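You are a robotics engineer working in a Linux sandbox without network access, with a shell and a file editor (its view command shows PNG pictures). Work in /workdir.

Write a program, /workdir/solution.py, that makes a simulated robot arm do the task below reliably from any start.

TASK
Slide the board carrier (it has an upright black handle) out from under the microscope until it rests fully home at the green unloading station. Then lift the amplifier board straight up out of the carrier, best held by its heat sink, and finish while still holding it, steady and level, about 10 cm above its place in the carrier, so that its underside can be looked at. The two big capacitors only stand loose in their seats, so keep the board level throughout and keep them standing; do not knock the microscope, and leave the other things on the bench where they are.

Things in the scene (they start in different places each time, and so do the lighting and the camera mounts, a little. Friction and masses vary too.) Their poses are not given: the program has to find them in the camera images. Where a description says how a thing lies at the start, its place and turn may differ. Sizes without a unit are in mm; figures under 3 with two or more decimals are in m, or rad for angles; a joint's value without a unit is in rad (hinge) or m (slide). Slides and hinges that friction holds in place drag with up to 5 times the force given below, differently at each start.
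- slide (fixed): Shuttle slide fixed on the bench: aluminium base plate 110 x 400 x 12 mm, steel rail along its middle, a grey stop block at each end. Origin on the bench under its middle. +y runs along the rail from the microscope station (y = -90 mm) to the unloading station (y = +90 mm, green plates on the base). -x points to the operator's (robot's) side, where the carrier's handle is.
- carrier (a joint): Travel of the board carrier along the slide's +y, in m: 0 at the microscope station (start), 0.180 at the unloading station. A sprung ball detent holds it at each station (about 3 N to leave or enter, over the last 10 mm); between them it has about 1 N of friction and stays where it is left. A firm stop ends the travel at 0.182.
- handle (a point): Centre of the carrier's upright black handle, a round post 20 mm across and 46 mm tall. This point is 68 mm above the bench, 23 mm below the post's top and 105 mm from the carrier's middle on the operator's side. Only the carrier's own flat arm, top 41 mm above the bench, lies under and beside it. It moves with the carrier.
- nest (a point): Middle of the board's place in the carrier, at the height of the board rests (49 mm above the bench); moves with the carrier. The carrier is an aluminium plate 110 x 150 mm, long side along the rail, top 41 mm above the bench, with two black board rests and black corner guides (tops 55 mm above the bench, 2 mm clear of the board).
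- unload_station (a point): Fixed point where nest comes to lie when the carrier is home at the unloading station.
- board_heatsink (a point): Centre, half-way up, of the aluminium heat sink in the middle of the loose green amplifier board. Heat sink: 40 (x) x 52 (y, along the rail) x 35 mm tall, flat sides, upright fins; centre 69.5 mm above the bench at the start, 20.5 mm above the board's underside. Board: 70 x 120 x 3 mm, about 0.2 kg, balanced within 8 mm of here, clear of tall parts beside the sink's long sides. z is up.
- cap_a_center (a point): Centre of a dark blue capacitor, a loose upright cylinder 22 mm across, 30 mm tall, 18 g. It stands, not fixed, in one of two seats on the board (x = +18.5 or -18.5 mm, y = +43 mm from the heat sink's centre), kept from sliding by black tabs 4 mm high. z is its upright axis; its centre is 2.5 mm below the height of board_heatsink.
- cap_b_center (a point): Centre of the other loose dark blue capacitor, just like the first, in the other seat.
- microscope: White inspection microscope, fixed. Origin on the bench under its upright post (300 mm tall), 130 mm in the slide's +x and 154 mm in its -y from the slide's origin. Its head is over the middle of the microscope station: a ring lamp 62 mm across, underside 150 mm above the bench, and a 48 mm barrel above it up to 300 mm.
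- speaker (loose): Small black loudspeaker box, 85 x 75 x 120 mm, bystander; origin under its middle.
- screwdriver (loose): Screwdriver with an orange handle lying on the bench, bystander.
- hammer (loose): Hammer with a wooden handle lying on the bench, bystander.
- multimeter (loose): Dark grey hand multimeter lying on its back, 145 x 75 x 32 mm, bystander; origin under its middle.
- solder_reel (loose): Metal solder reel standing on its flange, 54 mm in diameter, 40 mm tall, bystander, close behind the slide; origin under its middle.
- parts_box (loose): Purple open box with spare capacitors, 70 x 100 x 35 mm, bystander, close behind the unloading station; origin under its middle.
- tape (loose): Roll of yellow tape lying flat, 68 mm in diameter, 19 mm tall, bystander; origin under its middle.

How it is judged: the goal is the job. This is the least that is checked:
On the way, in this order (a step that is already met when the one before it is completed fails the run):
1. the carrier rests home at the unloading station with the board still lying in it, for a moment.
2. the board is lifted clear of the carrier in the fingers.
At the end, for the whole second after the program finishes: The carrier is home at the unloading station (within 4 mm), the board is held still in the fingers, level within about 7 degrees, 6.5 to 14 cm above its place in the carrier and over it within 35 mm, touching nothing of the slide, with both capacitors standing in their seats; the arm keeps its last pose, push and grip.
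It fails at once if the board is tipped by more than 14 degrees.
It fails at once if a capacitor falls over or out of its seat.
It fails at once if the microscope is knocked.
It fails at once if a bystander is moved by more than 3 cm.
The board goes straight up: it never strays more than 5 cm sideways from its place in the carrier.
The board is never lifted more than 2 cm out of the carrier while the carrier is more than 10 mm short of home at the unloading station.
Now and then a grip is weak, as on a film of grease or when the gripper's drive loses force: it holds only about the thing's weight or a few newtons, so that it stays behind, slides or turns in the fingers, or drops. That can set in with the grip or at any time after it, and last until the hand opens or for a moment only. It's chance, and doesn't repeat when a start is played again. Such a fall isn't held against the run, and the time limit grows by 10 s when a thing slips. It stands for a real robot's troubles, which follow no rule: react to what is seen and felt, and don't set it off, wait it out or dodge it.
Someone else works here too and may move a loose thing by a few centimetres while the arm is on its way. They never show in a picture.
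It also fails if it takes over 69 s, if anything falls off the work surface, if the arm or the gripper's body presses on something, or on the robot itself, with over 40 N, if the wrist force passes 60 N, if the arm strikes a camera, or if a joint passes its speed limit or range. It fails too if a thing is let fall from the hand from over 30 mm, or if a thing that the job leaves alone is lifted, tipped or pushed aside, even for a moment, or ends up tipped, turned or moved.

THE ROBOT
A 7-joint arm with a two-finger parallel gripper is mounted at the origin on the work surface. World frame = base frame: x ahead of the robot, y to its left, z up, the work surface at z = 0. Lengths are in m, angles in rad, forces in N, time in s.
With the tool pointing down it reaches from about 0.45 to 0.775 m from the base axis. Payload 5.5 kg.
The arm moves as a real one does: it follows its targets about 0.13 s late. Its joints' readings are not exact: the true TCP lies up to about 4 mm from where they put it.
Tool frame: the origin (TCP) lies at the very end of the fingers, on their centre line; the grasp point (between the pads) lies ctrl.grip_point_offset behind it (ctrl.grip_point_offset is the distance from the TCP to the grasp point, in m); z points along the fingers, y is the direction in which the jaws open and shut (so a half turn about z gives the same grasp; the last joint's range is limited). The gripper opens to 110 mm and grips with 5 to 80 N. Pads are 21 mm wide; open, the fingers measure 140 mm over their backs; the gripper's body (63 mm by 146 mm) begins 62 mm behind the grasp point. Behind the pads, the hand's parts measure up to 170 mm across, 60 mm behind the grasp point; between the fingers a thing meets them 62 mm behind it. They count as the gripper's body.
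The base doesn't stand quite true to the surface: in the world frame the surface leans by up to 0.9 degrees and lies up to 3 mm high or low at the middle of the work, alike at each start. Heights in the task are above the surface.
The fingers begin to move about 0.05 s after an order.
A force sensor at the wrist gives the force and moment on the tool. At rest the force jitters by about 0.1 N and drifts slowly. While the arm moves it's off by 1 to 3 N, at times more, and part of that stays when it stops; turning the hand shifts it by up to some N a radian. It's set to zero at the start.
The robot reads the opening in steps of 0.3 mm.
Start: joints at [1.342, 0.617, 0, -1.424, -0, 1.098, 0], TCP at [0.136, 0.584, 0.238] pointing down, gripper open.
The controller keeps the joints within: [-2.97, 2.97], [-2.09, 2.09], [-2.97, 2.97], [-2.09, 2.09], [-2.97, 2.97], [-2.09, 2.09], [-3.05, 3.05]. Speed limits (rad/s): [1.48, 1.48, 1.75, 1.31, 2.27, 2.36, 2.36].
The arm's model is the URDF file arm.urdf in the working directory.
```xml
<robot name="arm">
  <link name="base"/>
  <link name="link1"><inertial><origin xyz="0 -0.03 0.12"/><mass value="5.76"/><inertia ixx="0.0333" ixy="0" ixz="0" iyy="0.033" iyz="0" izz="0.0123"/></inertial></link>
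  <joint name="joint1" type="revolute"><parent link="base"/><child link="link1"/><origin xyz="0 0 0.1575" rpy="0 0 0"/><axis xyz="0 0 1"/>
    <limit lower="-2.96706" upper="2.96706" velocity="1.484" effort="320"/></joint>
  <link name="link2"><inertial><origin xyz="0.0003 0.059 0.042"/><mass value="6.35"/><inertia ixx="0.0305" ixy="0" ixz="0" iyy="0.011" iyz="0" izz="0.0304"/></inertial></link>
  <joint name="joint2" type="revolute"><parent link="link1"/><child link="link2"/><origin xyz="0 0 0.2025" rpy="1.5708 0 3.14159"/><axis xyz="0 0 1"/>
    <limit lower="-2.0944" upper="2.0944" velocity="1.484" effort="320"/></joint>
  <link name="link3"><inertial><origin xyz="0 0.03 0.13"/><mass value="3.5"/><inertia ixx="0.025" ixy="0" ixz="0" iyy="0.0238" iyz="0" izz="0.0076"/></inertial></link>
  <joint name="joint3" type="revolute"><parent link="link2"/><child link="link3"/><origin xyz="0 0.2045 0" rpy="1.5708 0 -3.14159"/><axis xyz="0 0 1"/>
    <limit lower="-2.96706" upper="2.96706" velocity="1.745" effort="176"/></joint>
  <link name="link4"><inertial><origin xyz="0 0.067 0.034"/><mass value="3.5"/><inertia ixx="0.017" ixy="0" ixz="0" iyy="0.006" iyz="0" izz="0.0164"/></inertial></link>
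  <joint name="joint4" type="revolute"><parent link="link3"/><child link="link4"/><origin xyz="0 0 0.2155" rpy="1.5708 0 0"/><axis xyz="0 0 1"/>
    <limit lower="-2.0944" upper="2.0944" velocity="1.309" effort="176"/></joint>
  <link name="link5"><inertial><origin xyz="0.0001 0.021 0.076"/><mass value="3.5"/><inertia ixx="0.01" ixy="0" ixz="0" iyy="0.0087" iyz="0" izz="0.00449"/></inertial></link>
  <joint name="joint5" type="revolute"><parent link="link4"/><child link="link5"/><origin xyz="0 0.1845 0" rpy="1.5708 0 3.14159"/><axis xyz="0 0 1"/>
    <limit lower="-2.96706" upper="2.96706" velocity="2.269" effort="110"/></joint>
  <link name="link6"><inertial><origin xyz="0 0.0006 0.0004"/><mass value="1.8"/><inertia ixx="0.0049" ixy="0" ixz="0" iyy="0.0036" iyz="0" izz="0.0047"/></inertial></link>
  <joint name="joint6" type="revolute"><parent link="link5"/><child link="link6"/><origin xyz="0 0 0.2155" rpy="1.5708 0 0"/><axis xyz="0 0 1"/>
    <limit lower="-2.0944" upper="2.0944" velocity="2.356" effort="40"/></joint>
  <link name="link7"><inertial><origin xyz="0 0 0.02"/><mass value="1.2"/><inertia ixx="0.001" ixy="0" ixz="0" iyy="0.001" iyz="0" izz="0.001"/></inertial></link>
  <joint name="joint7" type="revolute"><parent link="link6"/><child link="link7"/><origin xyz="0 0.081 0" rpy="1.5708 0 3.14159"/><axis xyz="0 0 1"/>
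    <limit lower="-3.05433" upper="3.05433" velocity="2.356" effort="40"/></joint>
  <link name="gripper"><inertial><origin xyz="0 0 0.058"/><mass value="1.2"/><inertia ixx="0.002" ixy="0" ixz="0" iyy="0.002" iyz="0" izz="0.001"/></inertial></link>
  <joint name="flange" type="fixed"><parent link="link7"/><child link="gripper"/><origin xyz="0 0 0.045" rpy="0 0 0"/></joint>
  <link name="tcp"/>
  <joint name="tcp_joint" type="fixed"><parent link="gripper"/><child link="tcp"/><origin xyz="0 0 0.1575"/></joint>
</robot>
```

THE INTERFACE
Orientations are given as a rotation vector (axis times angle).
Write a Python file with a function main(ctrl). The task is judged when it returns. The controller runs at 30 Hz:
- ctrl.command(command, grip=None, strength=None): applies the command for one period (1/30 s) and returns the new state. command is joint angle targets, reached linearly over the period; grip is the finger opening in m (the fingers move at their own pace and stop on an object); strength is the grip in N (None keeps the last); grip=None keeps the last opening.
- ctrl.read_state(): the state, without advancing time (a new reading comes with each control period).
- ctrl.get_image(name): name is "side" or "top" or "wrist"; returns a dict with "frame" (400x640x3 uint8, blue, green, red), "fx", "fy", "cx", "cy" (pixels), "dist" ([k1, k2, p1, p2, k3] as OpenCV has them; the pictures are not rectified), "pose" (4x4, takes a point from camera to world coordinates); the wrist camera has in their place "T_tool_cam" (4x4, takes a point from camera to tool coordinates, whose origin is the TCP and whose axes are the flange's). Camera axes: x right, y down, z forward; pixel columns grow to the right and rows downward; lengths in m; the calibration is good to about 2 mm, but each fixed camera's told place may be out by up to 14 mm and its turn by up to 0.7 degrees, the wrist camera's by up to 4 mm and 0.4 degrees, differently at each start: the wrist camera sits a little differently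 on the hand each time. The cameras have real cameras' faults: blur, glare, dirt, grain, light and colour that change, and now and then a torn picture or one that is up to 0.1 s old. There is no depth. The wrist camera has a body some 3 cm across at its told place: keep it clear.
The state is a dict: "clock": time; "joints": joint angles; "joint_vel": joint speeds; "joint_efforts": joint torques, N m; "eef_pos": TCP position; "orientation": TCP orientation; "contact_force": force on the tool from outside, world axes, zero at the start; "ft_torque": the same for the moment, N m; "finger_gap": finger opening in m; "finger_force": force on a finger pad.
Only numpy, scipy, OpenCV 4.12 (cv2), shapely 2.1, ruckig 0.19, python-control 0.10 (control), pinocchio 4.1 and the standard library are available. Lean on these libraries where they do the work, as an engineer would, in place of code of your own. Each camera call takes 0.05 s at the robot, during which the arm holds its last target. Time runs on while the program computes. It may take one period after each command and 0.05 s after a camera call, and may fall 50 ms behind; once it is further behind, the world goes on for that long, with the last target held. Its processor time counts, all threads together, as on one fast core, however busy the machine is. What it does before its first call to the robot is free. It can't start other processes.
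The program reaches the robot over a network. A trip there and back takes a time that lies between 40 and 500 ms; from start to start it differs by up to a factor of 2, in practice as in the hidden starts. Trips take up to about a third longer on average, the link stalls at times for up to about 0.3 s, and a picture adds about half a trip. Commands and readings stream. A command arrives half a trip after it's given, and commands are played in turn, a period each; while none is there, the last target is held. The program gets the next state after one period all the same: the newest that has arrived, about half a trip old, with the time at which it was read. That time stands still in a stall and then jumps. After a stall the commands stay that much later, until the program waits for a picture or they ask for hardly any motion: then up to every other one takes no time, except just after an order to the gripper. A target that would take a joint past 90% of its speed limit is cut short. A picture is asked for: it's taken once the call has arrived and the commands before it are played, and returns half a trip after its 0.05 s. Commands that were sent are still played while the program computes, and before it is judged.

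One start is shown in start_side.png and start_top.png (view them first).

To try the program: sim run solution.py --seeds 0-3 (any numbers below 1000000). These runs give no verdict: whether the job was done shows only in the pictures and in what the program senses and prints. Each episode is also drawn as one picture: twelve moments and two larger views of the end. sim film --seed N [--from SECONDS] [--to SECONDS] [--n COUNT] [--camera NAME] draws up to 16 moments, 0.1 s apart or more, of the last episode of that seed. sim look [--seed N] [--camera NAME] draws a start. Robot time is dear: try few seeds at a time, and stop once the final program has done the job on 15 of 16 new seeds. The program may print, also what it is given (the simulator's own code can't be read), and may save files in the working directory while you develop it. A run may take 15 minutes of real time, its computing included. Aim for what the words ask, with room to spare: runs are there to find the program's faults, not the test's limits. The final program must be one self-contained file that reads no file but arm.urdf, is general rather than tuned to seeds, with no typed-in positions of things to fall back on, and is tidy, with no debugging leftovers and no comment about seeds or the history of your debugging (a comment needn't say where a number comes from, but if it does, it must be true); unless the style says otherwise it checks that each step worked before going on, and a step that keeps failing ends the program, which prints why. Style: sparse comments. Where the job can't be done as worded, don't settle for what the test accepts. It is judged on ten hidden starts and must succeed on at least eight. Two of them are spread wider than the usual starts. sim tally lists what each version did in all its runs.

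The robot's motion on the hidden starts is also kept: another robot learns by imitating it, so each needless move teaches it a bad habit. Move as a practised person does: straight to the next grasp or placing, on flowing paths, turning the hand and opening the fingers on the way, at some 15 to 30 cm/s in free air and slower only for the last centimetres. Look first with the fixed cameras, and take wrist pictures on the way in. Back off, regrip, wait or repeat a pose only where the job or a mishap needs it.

View /workdir/start_side.png

View /workdir/start_top.png

```bash
cd /workdir; ls -la; sim --help; sim run --help; sim look --help; sim film --help; nproc; python3 -V
```

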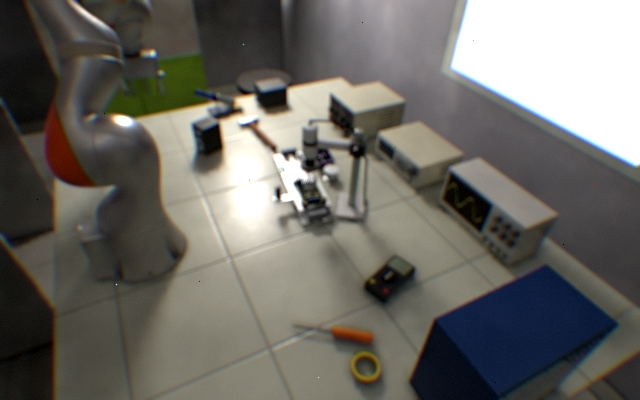

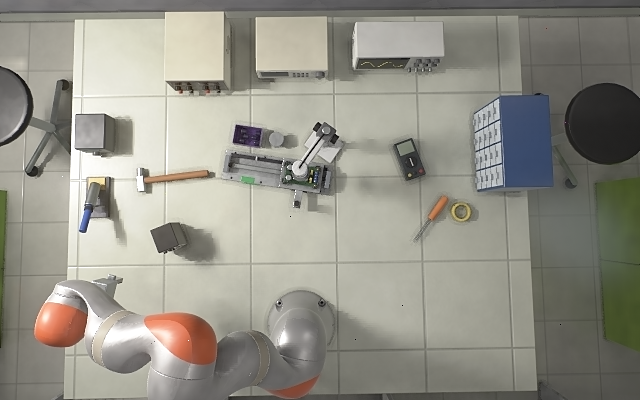

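```text
total 584
drwxr-xr-x  3 agent agent   4096 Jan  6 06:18 .
drwxr-xr-x 23 root  root    4096 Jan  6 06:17 ..
-rw-r--r--  1 agent agent   3287 Jan  1  1970 arm.urdf
drwxr-xr-x  2 agent agent   4096 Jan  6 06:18 pics
-rw-r--r--  1 agent agent 318878 Jan  1  1970 start_side.png
-rw-r--r--  1 agent agent 260471 Jan  1  1970 start_top.png
usage: sim [-h] {run,look,film,tally} ...

positional arguments:
  {run,look,film,tally}

options:
  -h, --help            show this help message and exit
usage: sim run [-h] [--seeds SEEDS] [--film] program

positional arguments:
  program

options:
  -h, --help     show this help message and exit
  --seeds SEEDS
  --film
usage: sim look [-h] [--seed SEED] [--camera CAMERA]

options:
  -h, --help       show this help message and exit
  --seed SEED
  --camera CAMERA
usage: sim film [-h] [--seed SEED] [--from START] [--to STOP] [--n N]
                [--camera CAMERA]

options:
  -h, --help       show this help message and exit
  --seed SEED
  --from START
  --to STOP
  --n N
  --camera CAMERA
4
Python 3.13.15
```

```bash
cd /workdir; for s in 0 1 2; do sim look --seed $s; done; sim look --seed 0 --camera wrist; ls -la pics; python3 -c "import matplotlib; print(matplotlib.__version__)"; pip list 2>/dev/null
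```

```text
picture: /workdir/pics/look_1.png
picture: /workdir/pics/look_2.png
picture: /workdir/pics/look_3.png
picture: /workdir/pics/look_4.png
total 1256
drwxr-xr-x 2 agent agent   4096 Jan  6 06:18 .
drwxr-xr-x 3 agent agent   4096 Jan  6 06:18 ..
-rw-r--r-- 1 agent agent 340885 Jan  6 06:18 look_1.png
-rw-r--r-- 1 agent agent 331581 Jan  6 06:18 look_2.png
-rw-r--r-- 1 agent agent 340963 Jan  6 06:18 look_3.png
-rw-r--r-- 1 agent agent 257533 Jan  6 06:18 look_4.png
3.11.2
```

View /workdir/pics/look_1.png

View /workdir/pics/look_4.png

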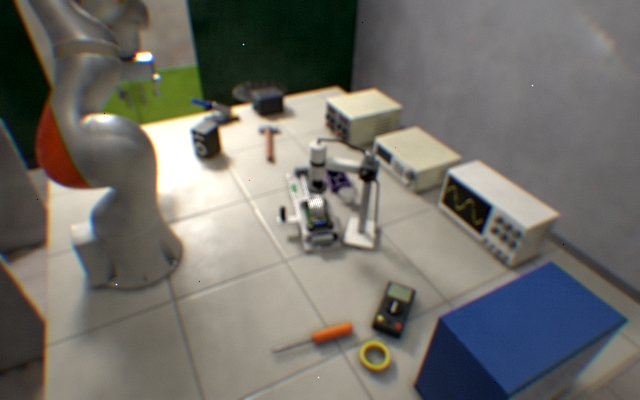

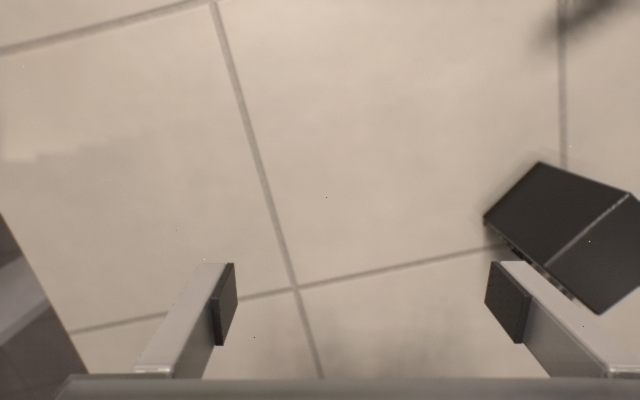

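```bash
cd /workdir; mkdir -p dev data; cat > dev/probe.py <<'E'
import pickle, numpy as np, time
def main(ctrl):
    np.set_printoptions(precision=4, suppress=True)
    s=ctrl.read_state(); print(s, ctrl.grip_point_offset, [a for a in dir(ctrl) if a[0]!='_'])
    out={}
    for n in ("top","side","wrist"):
        im=ctrl.get_image(n); out[n]=im
        print(n,{k:v for k,v in im.items() if k!='frame'}, ctrl.read_state()['clock'])
    q=np.array(s['joints'])
    for i in range(20):
        s=ctrl.command(q); print(round(s['clock'],3),end=' ')
    pickle.dump(out,open('/workdir/data/probe.pkl','wb'))
E
sim run dev/probe.py --seeds 0; for s in 0 1 2 3 4 5 6 7 8 9 10 11; do sim look --seed $s --camera top; done
```

```text
seed 0: ran (2.6 s)
  peaks (forces smoothed over 0.04 s; joint_speed as a share of its limit): {'wrist_N': 0.03, 'joint_speed': 0.0}
  printed:
    {'clock': 0.0, 'joints': array([ 1.342 ,  0.6173,  0.    , -1.4244, -0.    ,  1.0983,  0.    ]), 'joint_vel': array([-0.0012, -0.0006, -0.0007, -0.0001,  0.0005,  0.0016,  0.    ]), 'joint_efforts': array([  0.4173, -60.084 ,  -0.179 ,  24.7457,  -0.6158,  -0.006 ,
             0.0375]), 'eef_pos': array([0.1361, 0.5844, 0.2375]), 'orientation': array([-1.9526,  2.4595,  0.0016]), 'contact_force': array([0., 0., 0.]), 'ft_torque': array([-0.0017, -0.0011, -0.0025]), 'finger_force': 0.0, 'finger_gap': 0.110514} 0.0125 ['Unreachable', 'command', 'get_image', 'grip_point_offset', 'read_state']
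    top {'fx': 490.5, 'fy': 490.5, 'cx': 316.42, 'cy': 177.2, 'dist': array([-0.,  0.,  0.,  0.,  0.]), 'pose': array([[-0.0131, -0.9962,  0.0857,  0.3746],
           [-0.9999,  0.0124, -0.0086, -0.0506],
           [ 0.0075, -0.0858, -0.9963,  1.79  ],
           [ 0.    ,  0.    ,  0.    ,  1.    ]])} 0.1417
    side {'fx': 393.66, 'fy': 392.64, 'cx': 311.07, 'cy': 201.75, 'dist': array([-0.0514,  0.0538, -0.0002,  0.0007, -0.0175]), 'pose': array([[ 0.8916, -0.2783,  0.3571,  0.0751],
           [-0.4527, -0.5636,  0.691 , -0.9203],
           [ 0.0089, -0.7778, -0.6285,  0.846 ],
           [ 0.    ,  0.    ,  0.    ,  1.    ]])} 0.3333
    wrist {'fx': 359.0111111111111, 'fy': 359.52222222222224, 'cx': 319.5, 'cy': 199.5, 'dist': array([-0.0606,  0.06  ,  0.    ,  0.    ,  0.    ]), 'T_tool_cam': array([[-0.0008,  0.949 ,  0.3154, -0.0816],
           [-1.    , -0.0008, -0.0001,  0.0171],
           [ 0.0001, -0.3154,  0.949 , -0.1382],
           [ 0.    ,  0.    ,  0.    ,  1.    ]])} 0.525
    0.558 0.6 0.633 0.658 0.7 0.733 0.767 0.8 0.833 0.867 0.9 0.933 0.967 1.0 1.033 1.067 1.1 1.133 1.167 1.2 
seed 0 drawn, picture: /workdir/pics/film_1_0.png
1 run
picture: /workdir/pics/look_5.png
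picture: /workdir/pics/look_6.png
picture: /workdir/pics/look_7.png
picture: /workdir/pics/look_8.png
picture: /workdir/pics/look_9.png
picture: /workdir/pics/look_10.png
picture: /workdir/pics/look_11.png
picture: /workdir/pics/look_12.png
picture: /workdir/pics/look_13.png
picture: /workdir/pics/look_14.png
picture: /workdir/pics/look_15.png
picture: /workdir/pics/look_16.png
```

```bash
cd /workdir; cat > dev/m.py <<'E'
import cv2,numpy as np
ims=[cv2.resize(cv2.imread(f'pics/look_{i}.png')[95:255,190:390],None,fx=2.5,fy=2.5,interpolation=cv2.INTER_CUBIC) for i in range(5,17)]
cv2.imwrite('data/m.png',np.vstack([np.hstack(ims[i:i+4]) for i in (0,4,8)]))
cv2.imwrite('data/z.png',cv2.resize(cv2.imread('start_top.png')[110:230,205:365],None,fx=8,fy=8,interpolation=cv2.INTER_CUBIC))
E
python3 dev/m.py
```

View /workdir/data/m.png

View /workdir/data/z.png

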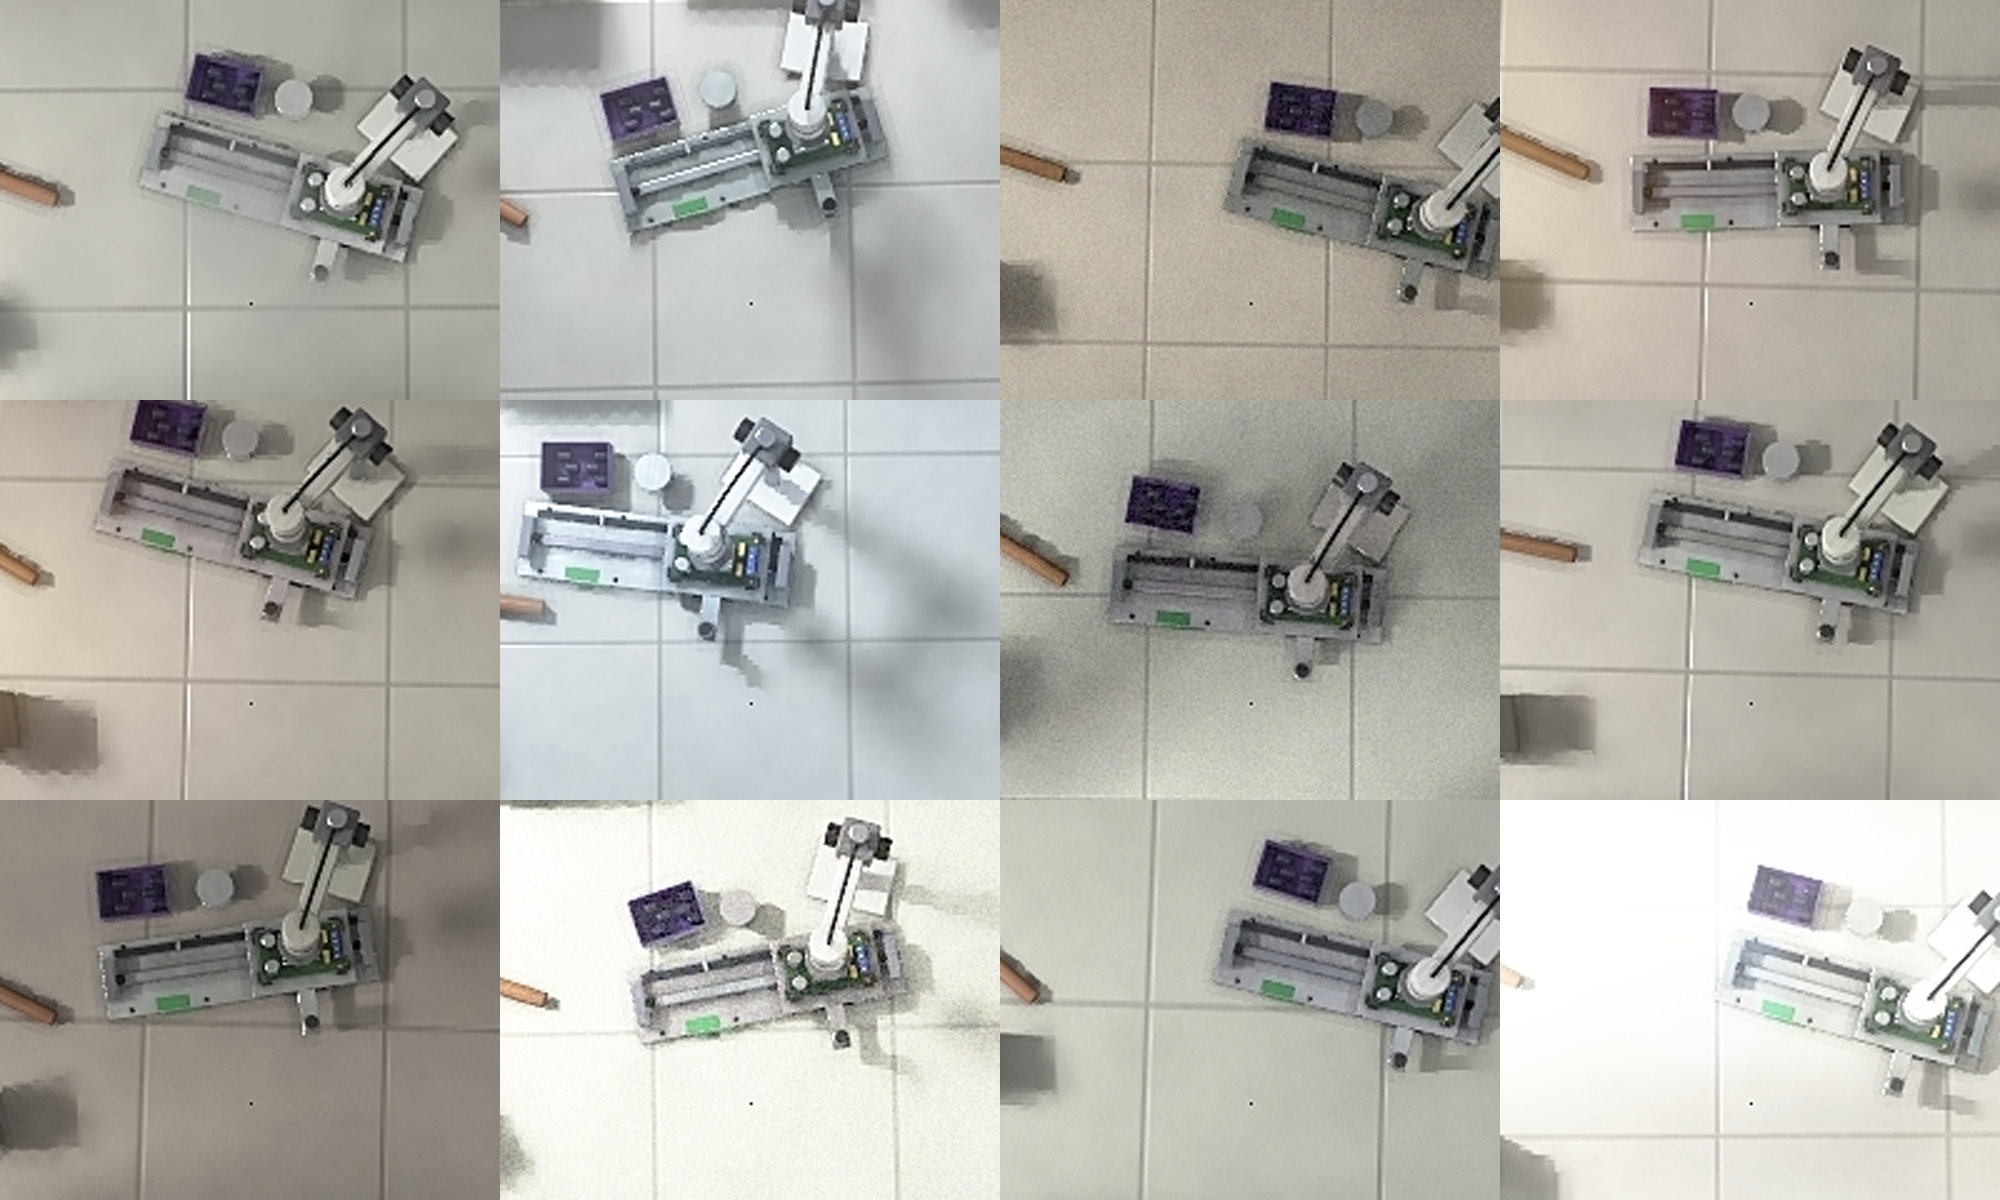

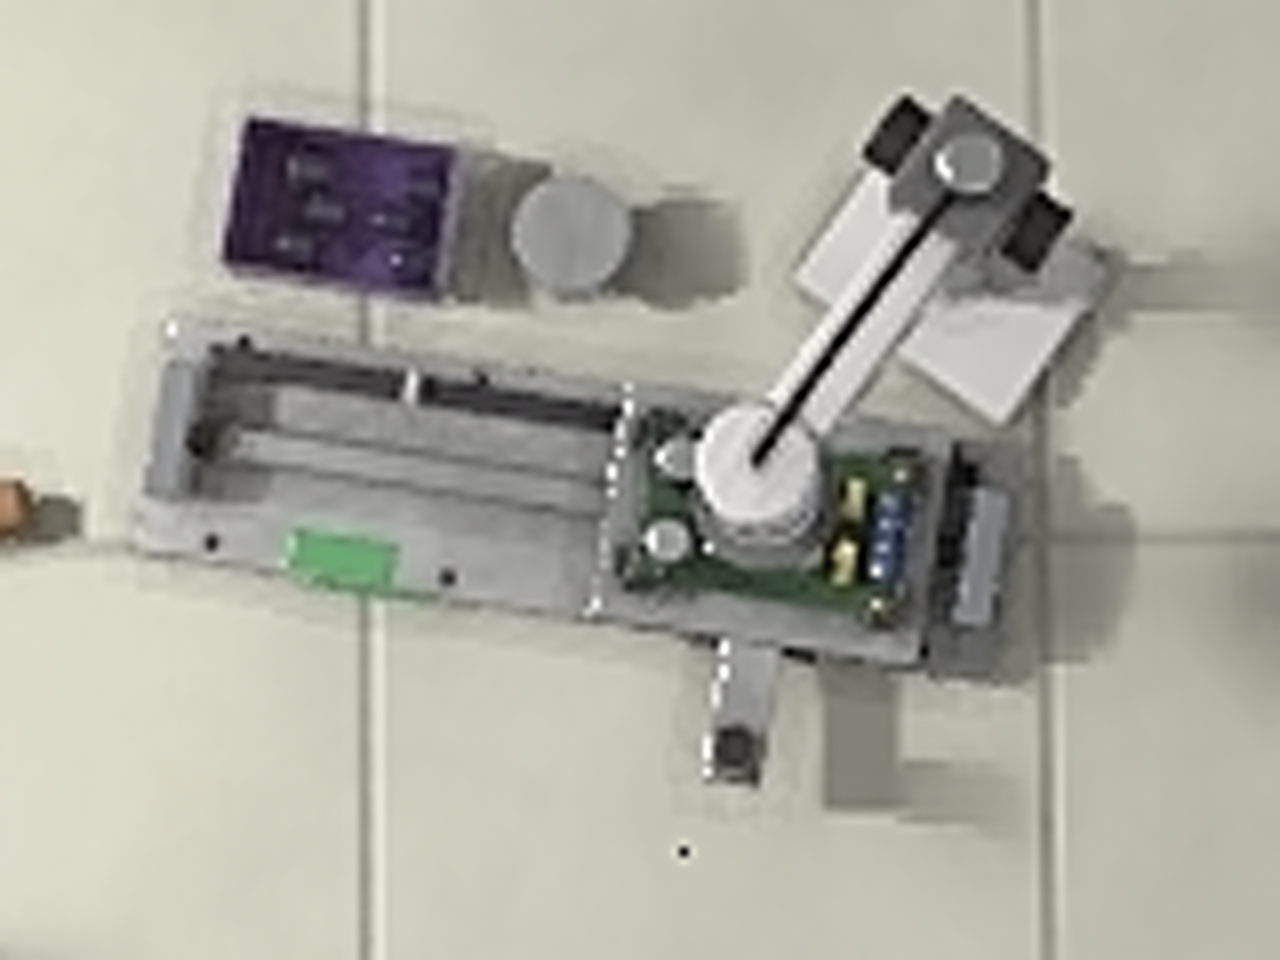

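```bash
cd /workdir; mkdir -p data/top data/w0; for s in $(seq 0 11); do cp pics/look_$((s+5)).png data/top/$s.png; done
for s in $(seq 12 59); do f=$(sim look --seed $s --camera top | awk '{print $2}'); mv $f data/top/$s.png; done
for s in $(seq 0 23); do f=$(sim look --seed $s --camera wrist | awk '{print $2}'); mv $f data/w0/$s.png; done
cat > dev/m.py <<'E'
import cv2,numpy as np,pickle
ims=[cv2.imread(f'data/top/{i}.png')[80:260,170:420] for i in range(12,60)]
cv2.imwrite('data/m.png',np.vstack([np.hstack(ims[i:i+8]) for i in range(0,48,8)]))
ims=[cv2.resize(cv2.imread(f'data/w0/{i}.png'),None,fx=.6,fy=.6,interpolation=cv2.INTER_AREA) for i in range(20)]
cv2.imwrite('data/z.png',np.vstack([np.hstack(ims[i:i+5]) for i in range(0,20,5)]))
E
python3 dev/m.py
```

View /workdir/data/m.png

View /workdir/data/z.png

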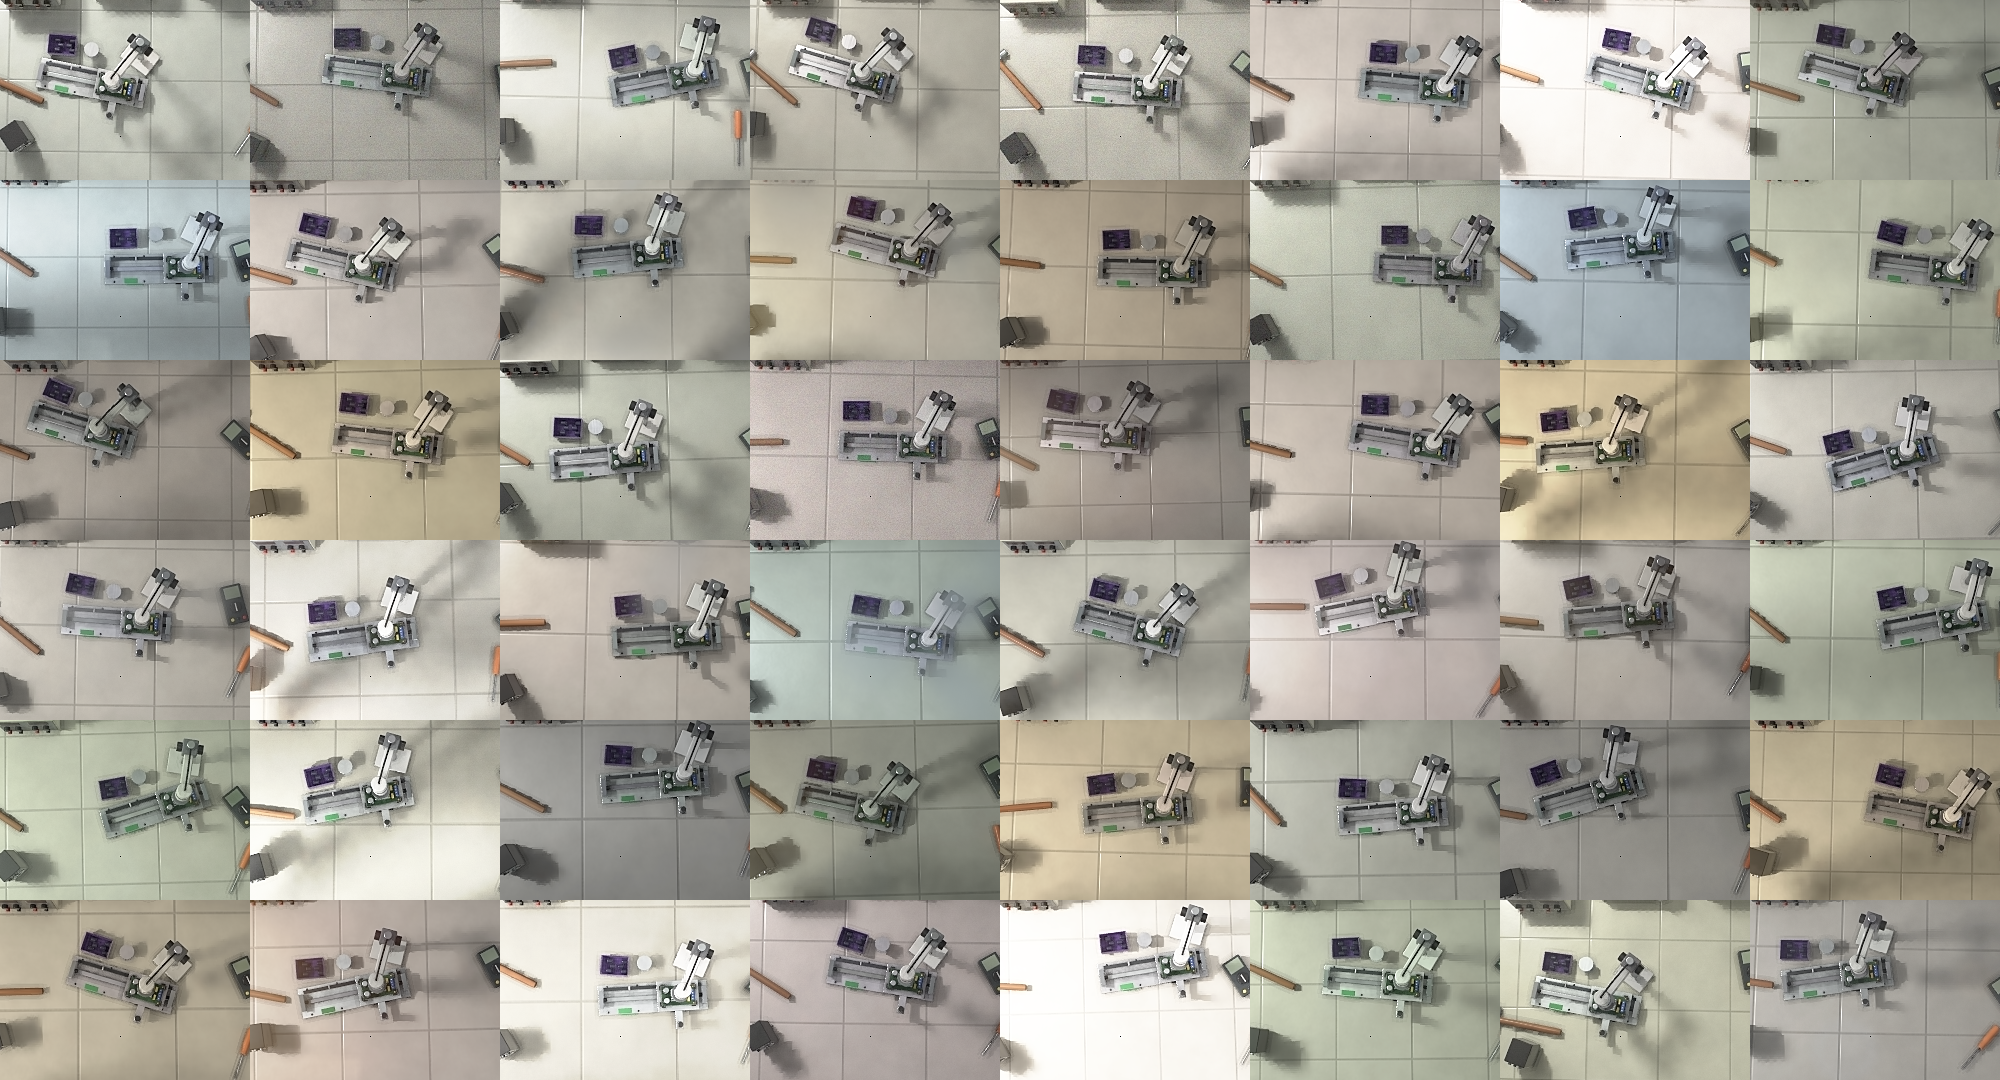

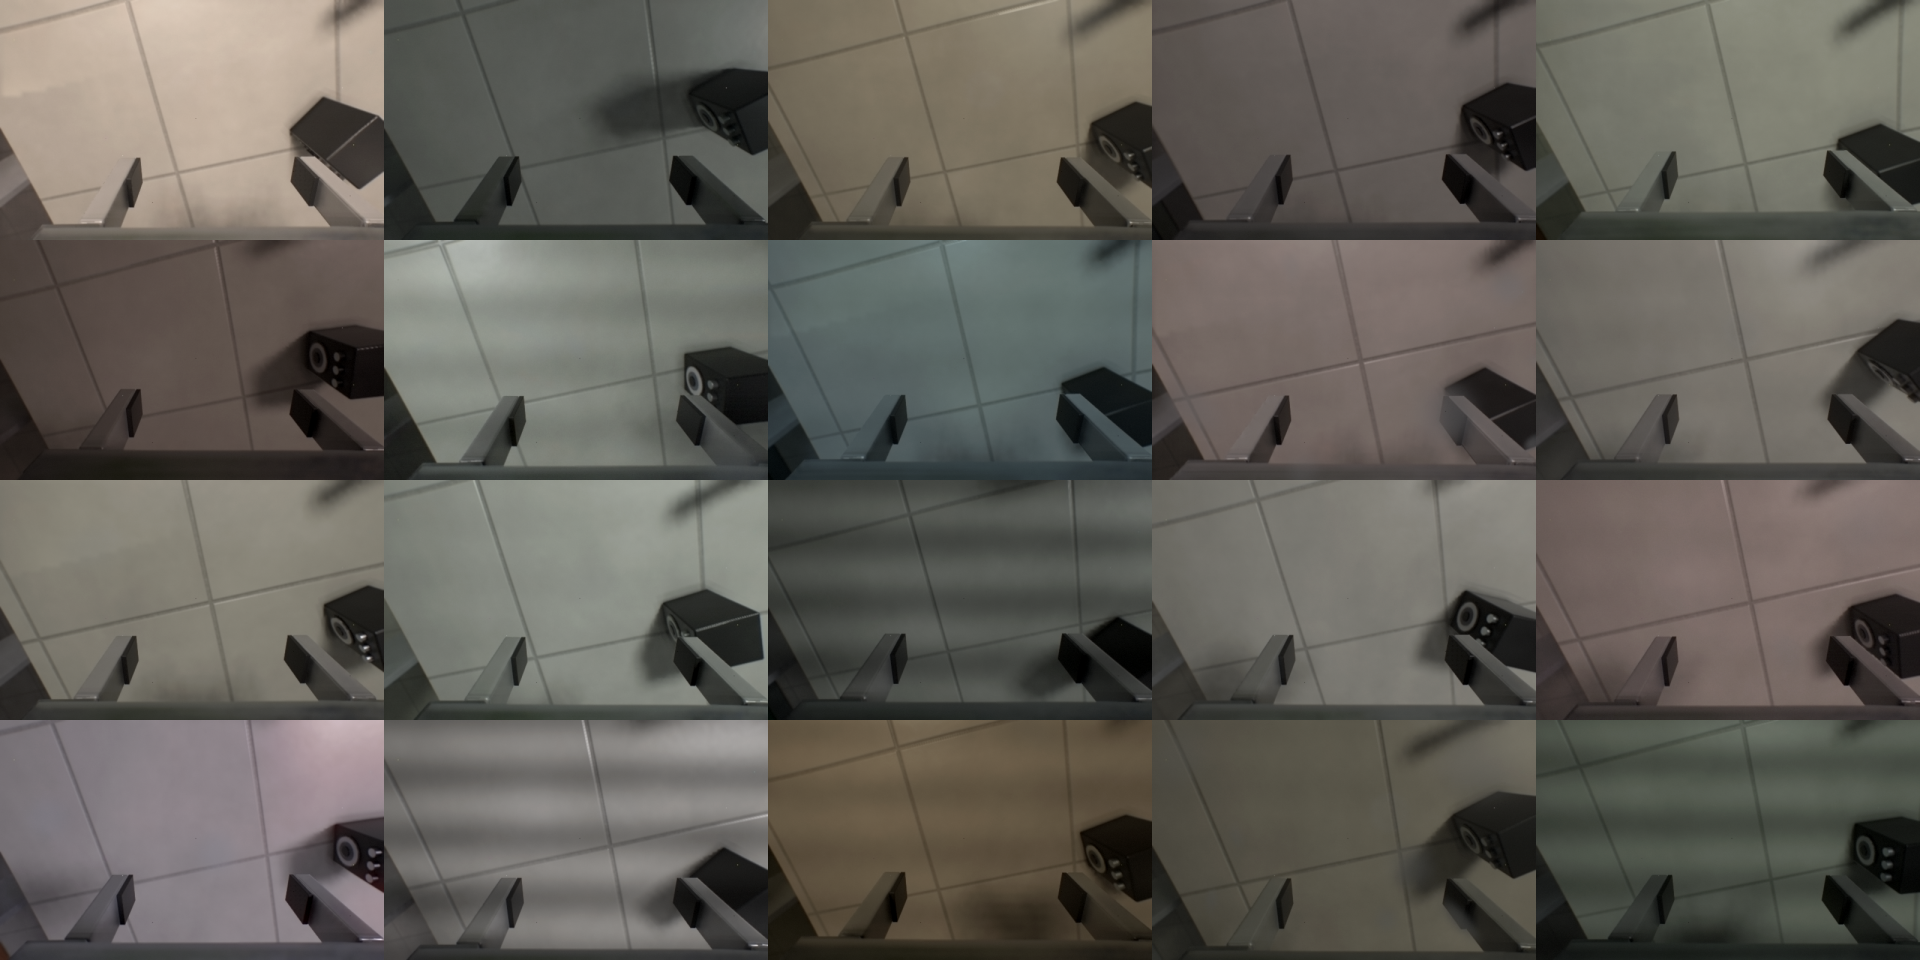

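```bash
cd /workdir; cat > dev/base.py <<'E'
import cv2, numpy as np, pinocchio as pin
from scipy.optimize import minimize
from scipy.ndimage import map_coordinates
DT=1/30
def rotz(a):
    c,s=np.cos(a),np.sin(a); return np.array([[c,-s,0],[s,c,0],[0,0,1.]])
def down(yaw): return rotz(yaw)@np.diag([1.,-1,-1])
class View:
    def __init__(s,im,T):
        s.bgr=im['frame']; s.T=np.array(T); s.f=np.array([im['fx'],im['fy']]); s.c=np.array([im['cx'],im['cy']]); s.k=np.array(im['dist'],float)
    def project(s,P):
        p=(P-s.T[:3,3])@s.T[:3,:3]; u=p[...,:2]/p[...,2:]; r=(u*u).sum(-1,keepdims=True)
        return u*(1+r*(s.k[0]+r*(s.k[1]+r*s.k[4])))*s.f+s.c
    def back(s,px,z):
        K=np.array([[s.f[0],0,s.c[0]],[0,s.f[1],s.c[1]],[0,0,1]])
        u=cv2.undistortPoints(np.array(px,float).reshape(-1,1,2),K,s.k).reshape(-1,2)
        d=np.c_[u,np.ones(len(u))]@s.T[:3,:3].T
        return s.T[:3,3]+d*((z-s.T[2,3])/d[:,2:])
def sample(img,px):
    return map_coordinates(img,[px[...,1],px[...,0]],order=1,mode='nearest')
def grid(x0,x1,y0,y1,z,st=5):
    x,y=np.meshgrid(np.linspace(x0,x1,int((x1-x0)/st)+1),np.linspace(y0,y1,int((y1-y0)/st)+1))
    return np.c_[x.ravel(),y.ravel(),np.full(x.size,z)]/1000
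def ring(x,y,z,r,n=12):
    a=np.arange(n)*2*np.pi/n
    return np.c_[x+r*np.cos(a),y+r*np.sin(a),np.full(n,z)]/1000
def rough(v):
    L=np.log(cv2.GaussianBlur(v.bgr.astype(np.float32),(0,0),.8)+10)
    g=L[...,1]-np.maximum(L[...,0],L[...,2])*0-(L[...,0]+L[...,2])/2
    gray=L.mean(2)
    blob=cv2.GaussianBlur(g,(0,0),2)-cv2.GaussianBlur(g,(0,0),6)
    pk=np.argwhere((blob==cv2.dilate(blob,np.ones((11,11))))&(blob>0.01))
    pk=pk[np.argsort(-blob[pk[:,0],pk[:,1]])][:12]
    G=np.array([-.043,.09,.012]); best=(-1,)
    hd=ring(-105,-90,91,4);hr=ring(-105,-90,91,18);bd=np.r_[grid(-33,-25,-145,-35,52),grid(-30,30,-34,-30,52)];br=np.r_[grid(-50,-44,-160,-20,41),grid(-45,0,-5,60,12)]
    for p in pk:
        w=v.back(p[::-1],.012)[0]
        for a in np.radians(np.arange(-180,180,1.)):
            R=rotz(a);o=w-R@G
            f=lambda P:sample(gray,v.project(P@R.T+o)).mean()
            sc=np.cbrt(max(f(hr)-f(hd),0)*max(f(br)-f(bd),0)*blob[p[0],p[1]])
            if sc>best[0]:best=(sc,o,a)
    return best
def rectify(v,o,a,z,xr=(-140,170),yr=(-230,230),s=3):
    x,y=np.meshgrid(np.arange(xr[1],xr[0],-1/s),np.arange(yr[1],yr[0],-1/s),indexing='ij')
    P=np.stack([x,y,np.full(x.shape,z)],-1)/1000@rotz(a).T+o
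    px=v.project(P).astype(np.float32)
    return cv2.remap(v.bgr,px[...,0],px[...,1],cv2.INTER_CUBIC)
def ticks(im,xr=(-140,170),yr=(-230,230),s=3,st=20):
    im=im.copy()
    for x in range(-400,400,st):
        for y in range(-400,400,st):
            cv2.circle(im,(int((yr[1]-y)*s),int((xr[1]-x)*s)),1,(0,0,255),-1)
        cv2.putText(im,str(x),(0,int((xr[1]-x)*s)+4),0,.4,(255,0,0));cv2.putText(im,str(x),(int((yr[1]-x)*s)-12,12),0,.4,(255,0,0))
    return im
model=pin.buildModelFromUrdf('/workdir/arm.urdf');data=model.createData();TCP=model.getFrameId('tcp')
def fk(q):
    pin.framesForwardKinematics(model,data,np.asarray(q,float)); return data.oMf[TCP].homogeneous.copy()
def ik(p,R,q,sw=0):
    q=np.array(q,float);q[2]=sw;idx=[0,1,3,4,5,6]
    for i in range(50):
        T=fk(q);e=np.r_[p-T[:3,3],pin.log3(R@T[:3,:3].T)]
        if np.abs(e).max()<1e-6:break
        J=pin.computeFrameJacobian(model,data,q,TCP,pin.LOCAL_WORLD_ALIGNED)[:,idx]
        d=np.linalg.solve(J,e);q[idx]+=d*min(1,.4/np.abs(d).max())
    return q
E
cat > dev/t1.py <<'E'
import sys;sys.path.insert(0,'dev')
from base import *
import pickle
im=pickle.load(open('data/probe.pkl','rb'))['top']
acc=[]
for s in range(60):
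    im['frame']=cv2.imread(f'data/top/{s}.png');v=View(im,im['pose'])
    sc,o,a=rough(v);h=o+rotz(a)@[-.105,-.09,0]
    print(s,round(sc,3),o.round(3),round(np.degrees(a)),'r',np.hypot(*h[:2]).round(3),'psi-th',round(np.degrees(a-np.arctan2(h[1],h[0]))))
    acc.append(rectify(v,o,a,12))
cv2.imwrite('data/z.png',ticks(np.mean(acc,0).astype(np.uint8)))
E
python3 dev/t1.py
```

View /workdir/data/z.png

```text
0 0.246 [ 0.588 -1.235  0.   ] 48 r 1.493 psi-th 115
1 0.243 [ 0.6   -1.228  0.   ] 51 r 1.493 psi-th 117
2 0.264 [ 0.569 -1.213  0.   ] 54 r 1.47 psi-th 121
3 0.242 [ 0.574 -1.28   0.   ] 43 r 1.523 psi-th 111
4 0.27 [0.648 0.066 0.   ] -15 r 0.524 psi-th -16
5 0.198 [0.676 0.266 0.   ] 60 r 0.713 psi-th 50
6 0.25 [ 0.572 -1.234  0.   ] 46 r 1.484 psi-th 114
7 0.225 [ 0.541 -1.175  0.   ] 47 r 1.418 psi-th 115
8 0.225 [ 0.558 -1.197  0.   ] 54 r 1.451 psi-th 121
9 0.388 [0.564 0.016 0.   ] 11 r 0.487 psi-th 22
10 0.232 [ 0.579 -1.206  0.   ] 52 r 1.466 psi-th 118
11 0.303 [ 0.538 -0.112  0.   ] -16 r 0.446 psi-th 6
12 0.222 [ 0.578 -1.22   0.   ] 50 r 1.477 psi-th 117
13 0.263 [0.612 0.015 0.   ] -8 r 0.499 psi-th -1
14 0.289 [ 0.583 -0.12   0.   ] 10 r 0.545 psi-th 35
15 0.336 [0.622 0.135 0.   ] -16 r 0.502 psi-th -25
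16 0.296 [0.56  0.017 0.   ] -4 r 0.454 psi-th 4
17 0.226 [ 0.629 -0.02   0.   ] 65 r 0.683 psi-th 78
18 0.255 [0.644 1.075 0.   ] 89 r 1.214 psi-th 36
19 0.244 [0.68  0.236 0.   ] 85 r 0.77 psi-th 76
20 0.209 [ 0.593 -1.09   0.   ] 62 r 1.375 psi-th 125
21 0.221 [ 0.59  -1.096  0.   ] 61 r 1.377 psi-th 124
22 0.251 [0.601 0.018 0.   ] 6 r 0.513 psi-th 15
23 0.275 [ 0.634 -0.014  0.   ] -14 r 0.516 psi-th -6
24 0.256 [ 0.551 -0.071  0.   ] 0 r 0.474 psi-th 20
25 0.238 [ 0.558 -0.164  0.   ] -4 r 0.51 psi-th 25
26 0.291 [0.651 0.197 0.   ] 108 r 0.779 psi-th 99
27 0.248 [ 0.557 -0.152  0.   ] -7 r 0.497 psi-th 20
28 0.318 [0.637 0.179 0.   ] -16 r 0.526 psi-th -29
29 0.226 [0.632 0.132 0.   ] 98 r 0.736 psi-th 95
30 0.268 [0.548 0.252 0.   ] 103 r 0.681 psi-th 89
31 0.187 [ 0.571 -0.039  0.   ] -1 r 0.482 psi-th 14
32 0.199 [0.675 0.219 0.   ] 60 r 0.706 psi-th 53
33 0.22 [ 0.58 -0.08  0.  ] -9 r 0.487 psi-th 9
34 0.317 [0.543 0.151 0.   ] 5 r 0.449 psi-th -2
35 0.312 [ 0.509 -0.004  0.   ] 16 r 0.449 psi-th 31
36 0.206 [ 0.575 -1.093  0.   ] 60 r 1.368 psi-th 124
37 0.188 [ 0.579 -1.162  0.   ] 50 r 1.424 psi-th 116
38 0.241 [0.632 1.094 0.   ] 90 r 1.225 psi-th 36
39 0.23 [0.586 1.119 0.   ] 89 r 1.217 psi-th 33
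40 0.21 [0.644 0.095 0.   ] 56 r 0.661 psi-th 60
41 0.184 [0.664 0.146 0.   ] 79 r 0.733 psi-th 77
42 0.234 [ 0.569 -1.196  0.   ] 55 r 1.456 psi-th 121
43 0.216 [0.622 1.113 0.   ] 89 r 1.232 psi-th 34
44 0.207 [ 0.58  -0.051  0.   ] 40 r 0.588 psi-th 59
45 0.259 [0.627 0.2   0.   ] 81 r 0.704 psi-th 74
46 0.207 [0.607 1.107 0.   ] 90 r 1.221 psi-th 35
47 0.206 [0.642 0.199 0.   ] 57 r 0.663 psi-th 52
48 0.201 [ 0.559 -1.169  0.   ] 47 r 1.42 psi-th 114
49 0.261 [ 0.597 -1.278  0.   ] 45 r 1.532 psi-th 113
50 0.218 [ 0.586 -1.157  0.   ] 49 r 1.421 psi-th 115
51 0.298 [ 0.537 -0.138  0.   ] -10 r 0.467 psi-th 17
52 0.232 [ 0.59 -1.22  0.  ] 53 r 1.484 psi-th 119
53 0.212 [0.569 0.131 0.   ] 33 r 0.53 psi-th 33
54 0.244 [ 0.528 -0.074  0.   ] 4 r 0.462 psi-th 26
55 0.226 [0.626 1.103 0.   ] 89 r 1.226 psi-th 35
56 0.343 [ 0.626 -0.078  0.   ] 9 r 0.567 psi-th 28
57 0.236 [0.628 0.165 0.   ] 98 r 0.736 psi-th 92
58 0.323 [0.525 0.166 0.   ] -11 r 0.416 psi-th -25
59 0.162 [ 0.556 -1.113  0.   ] 56 r 1.375 psi-th 121
```

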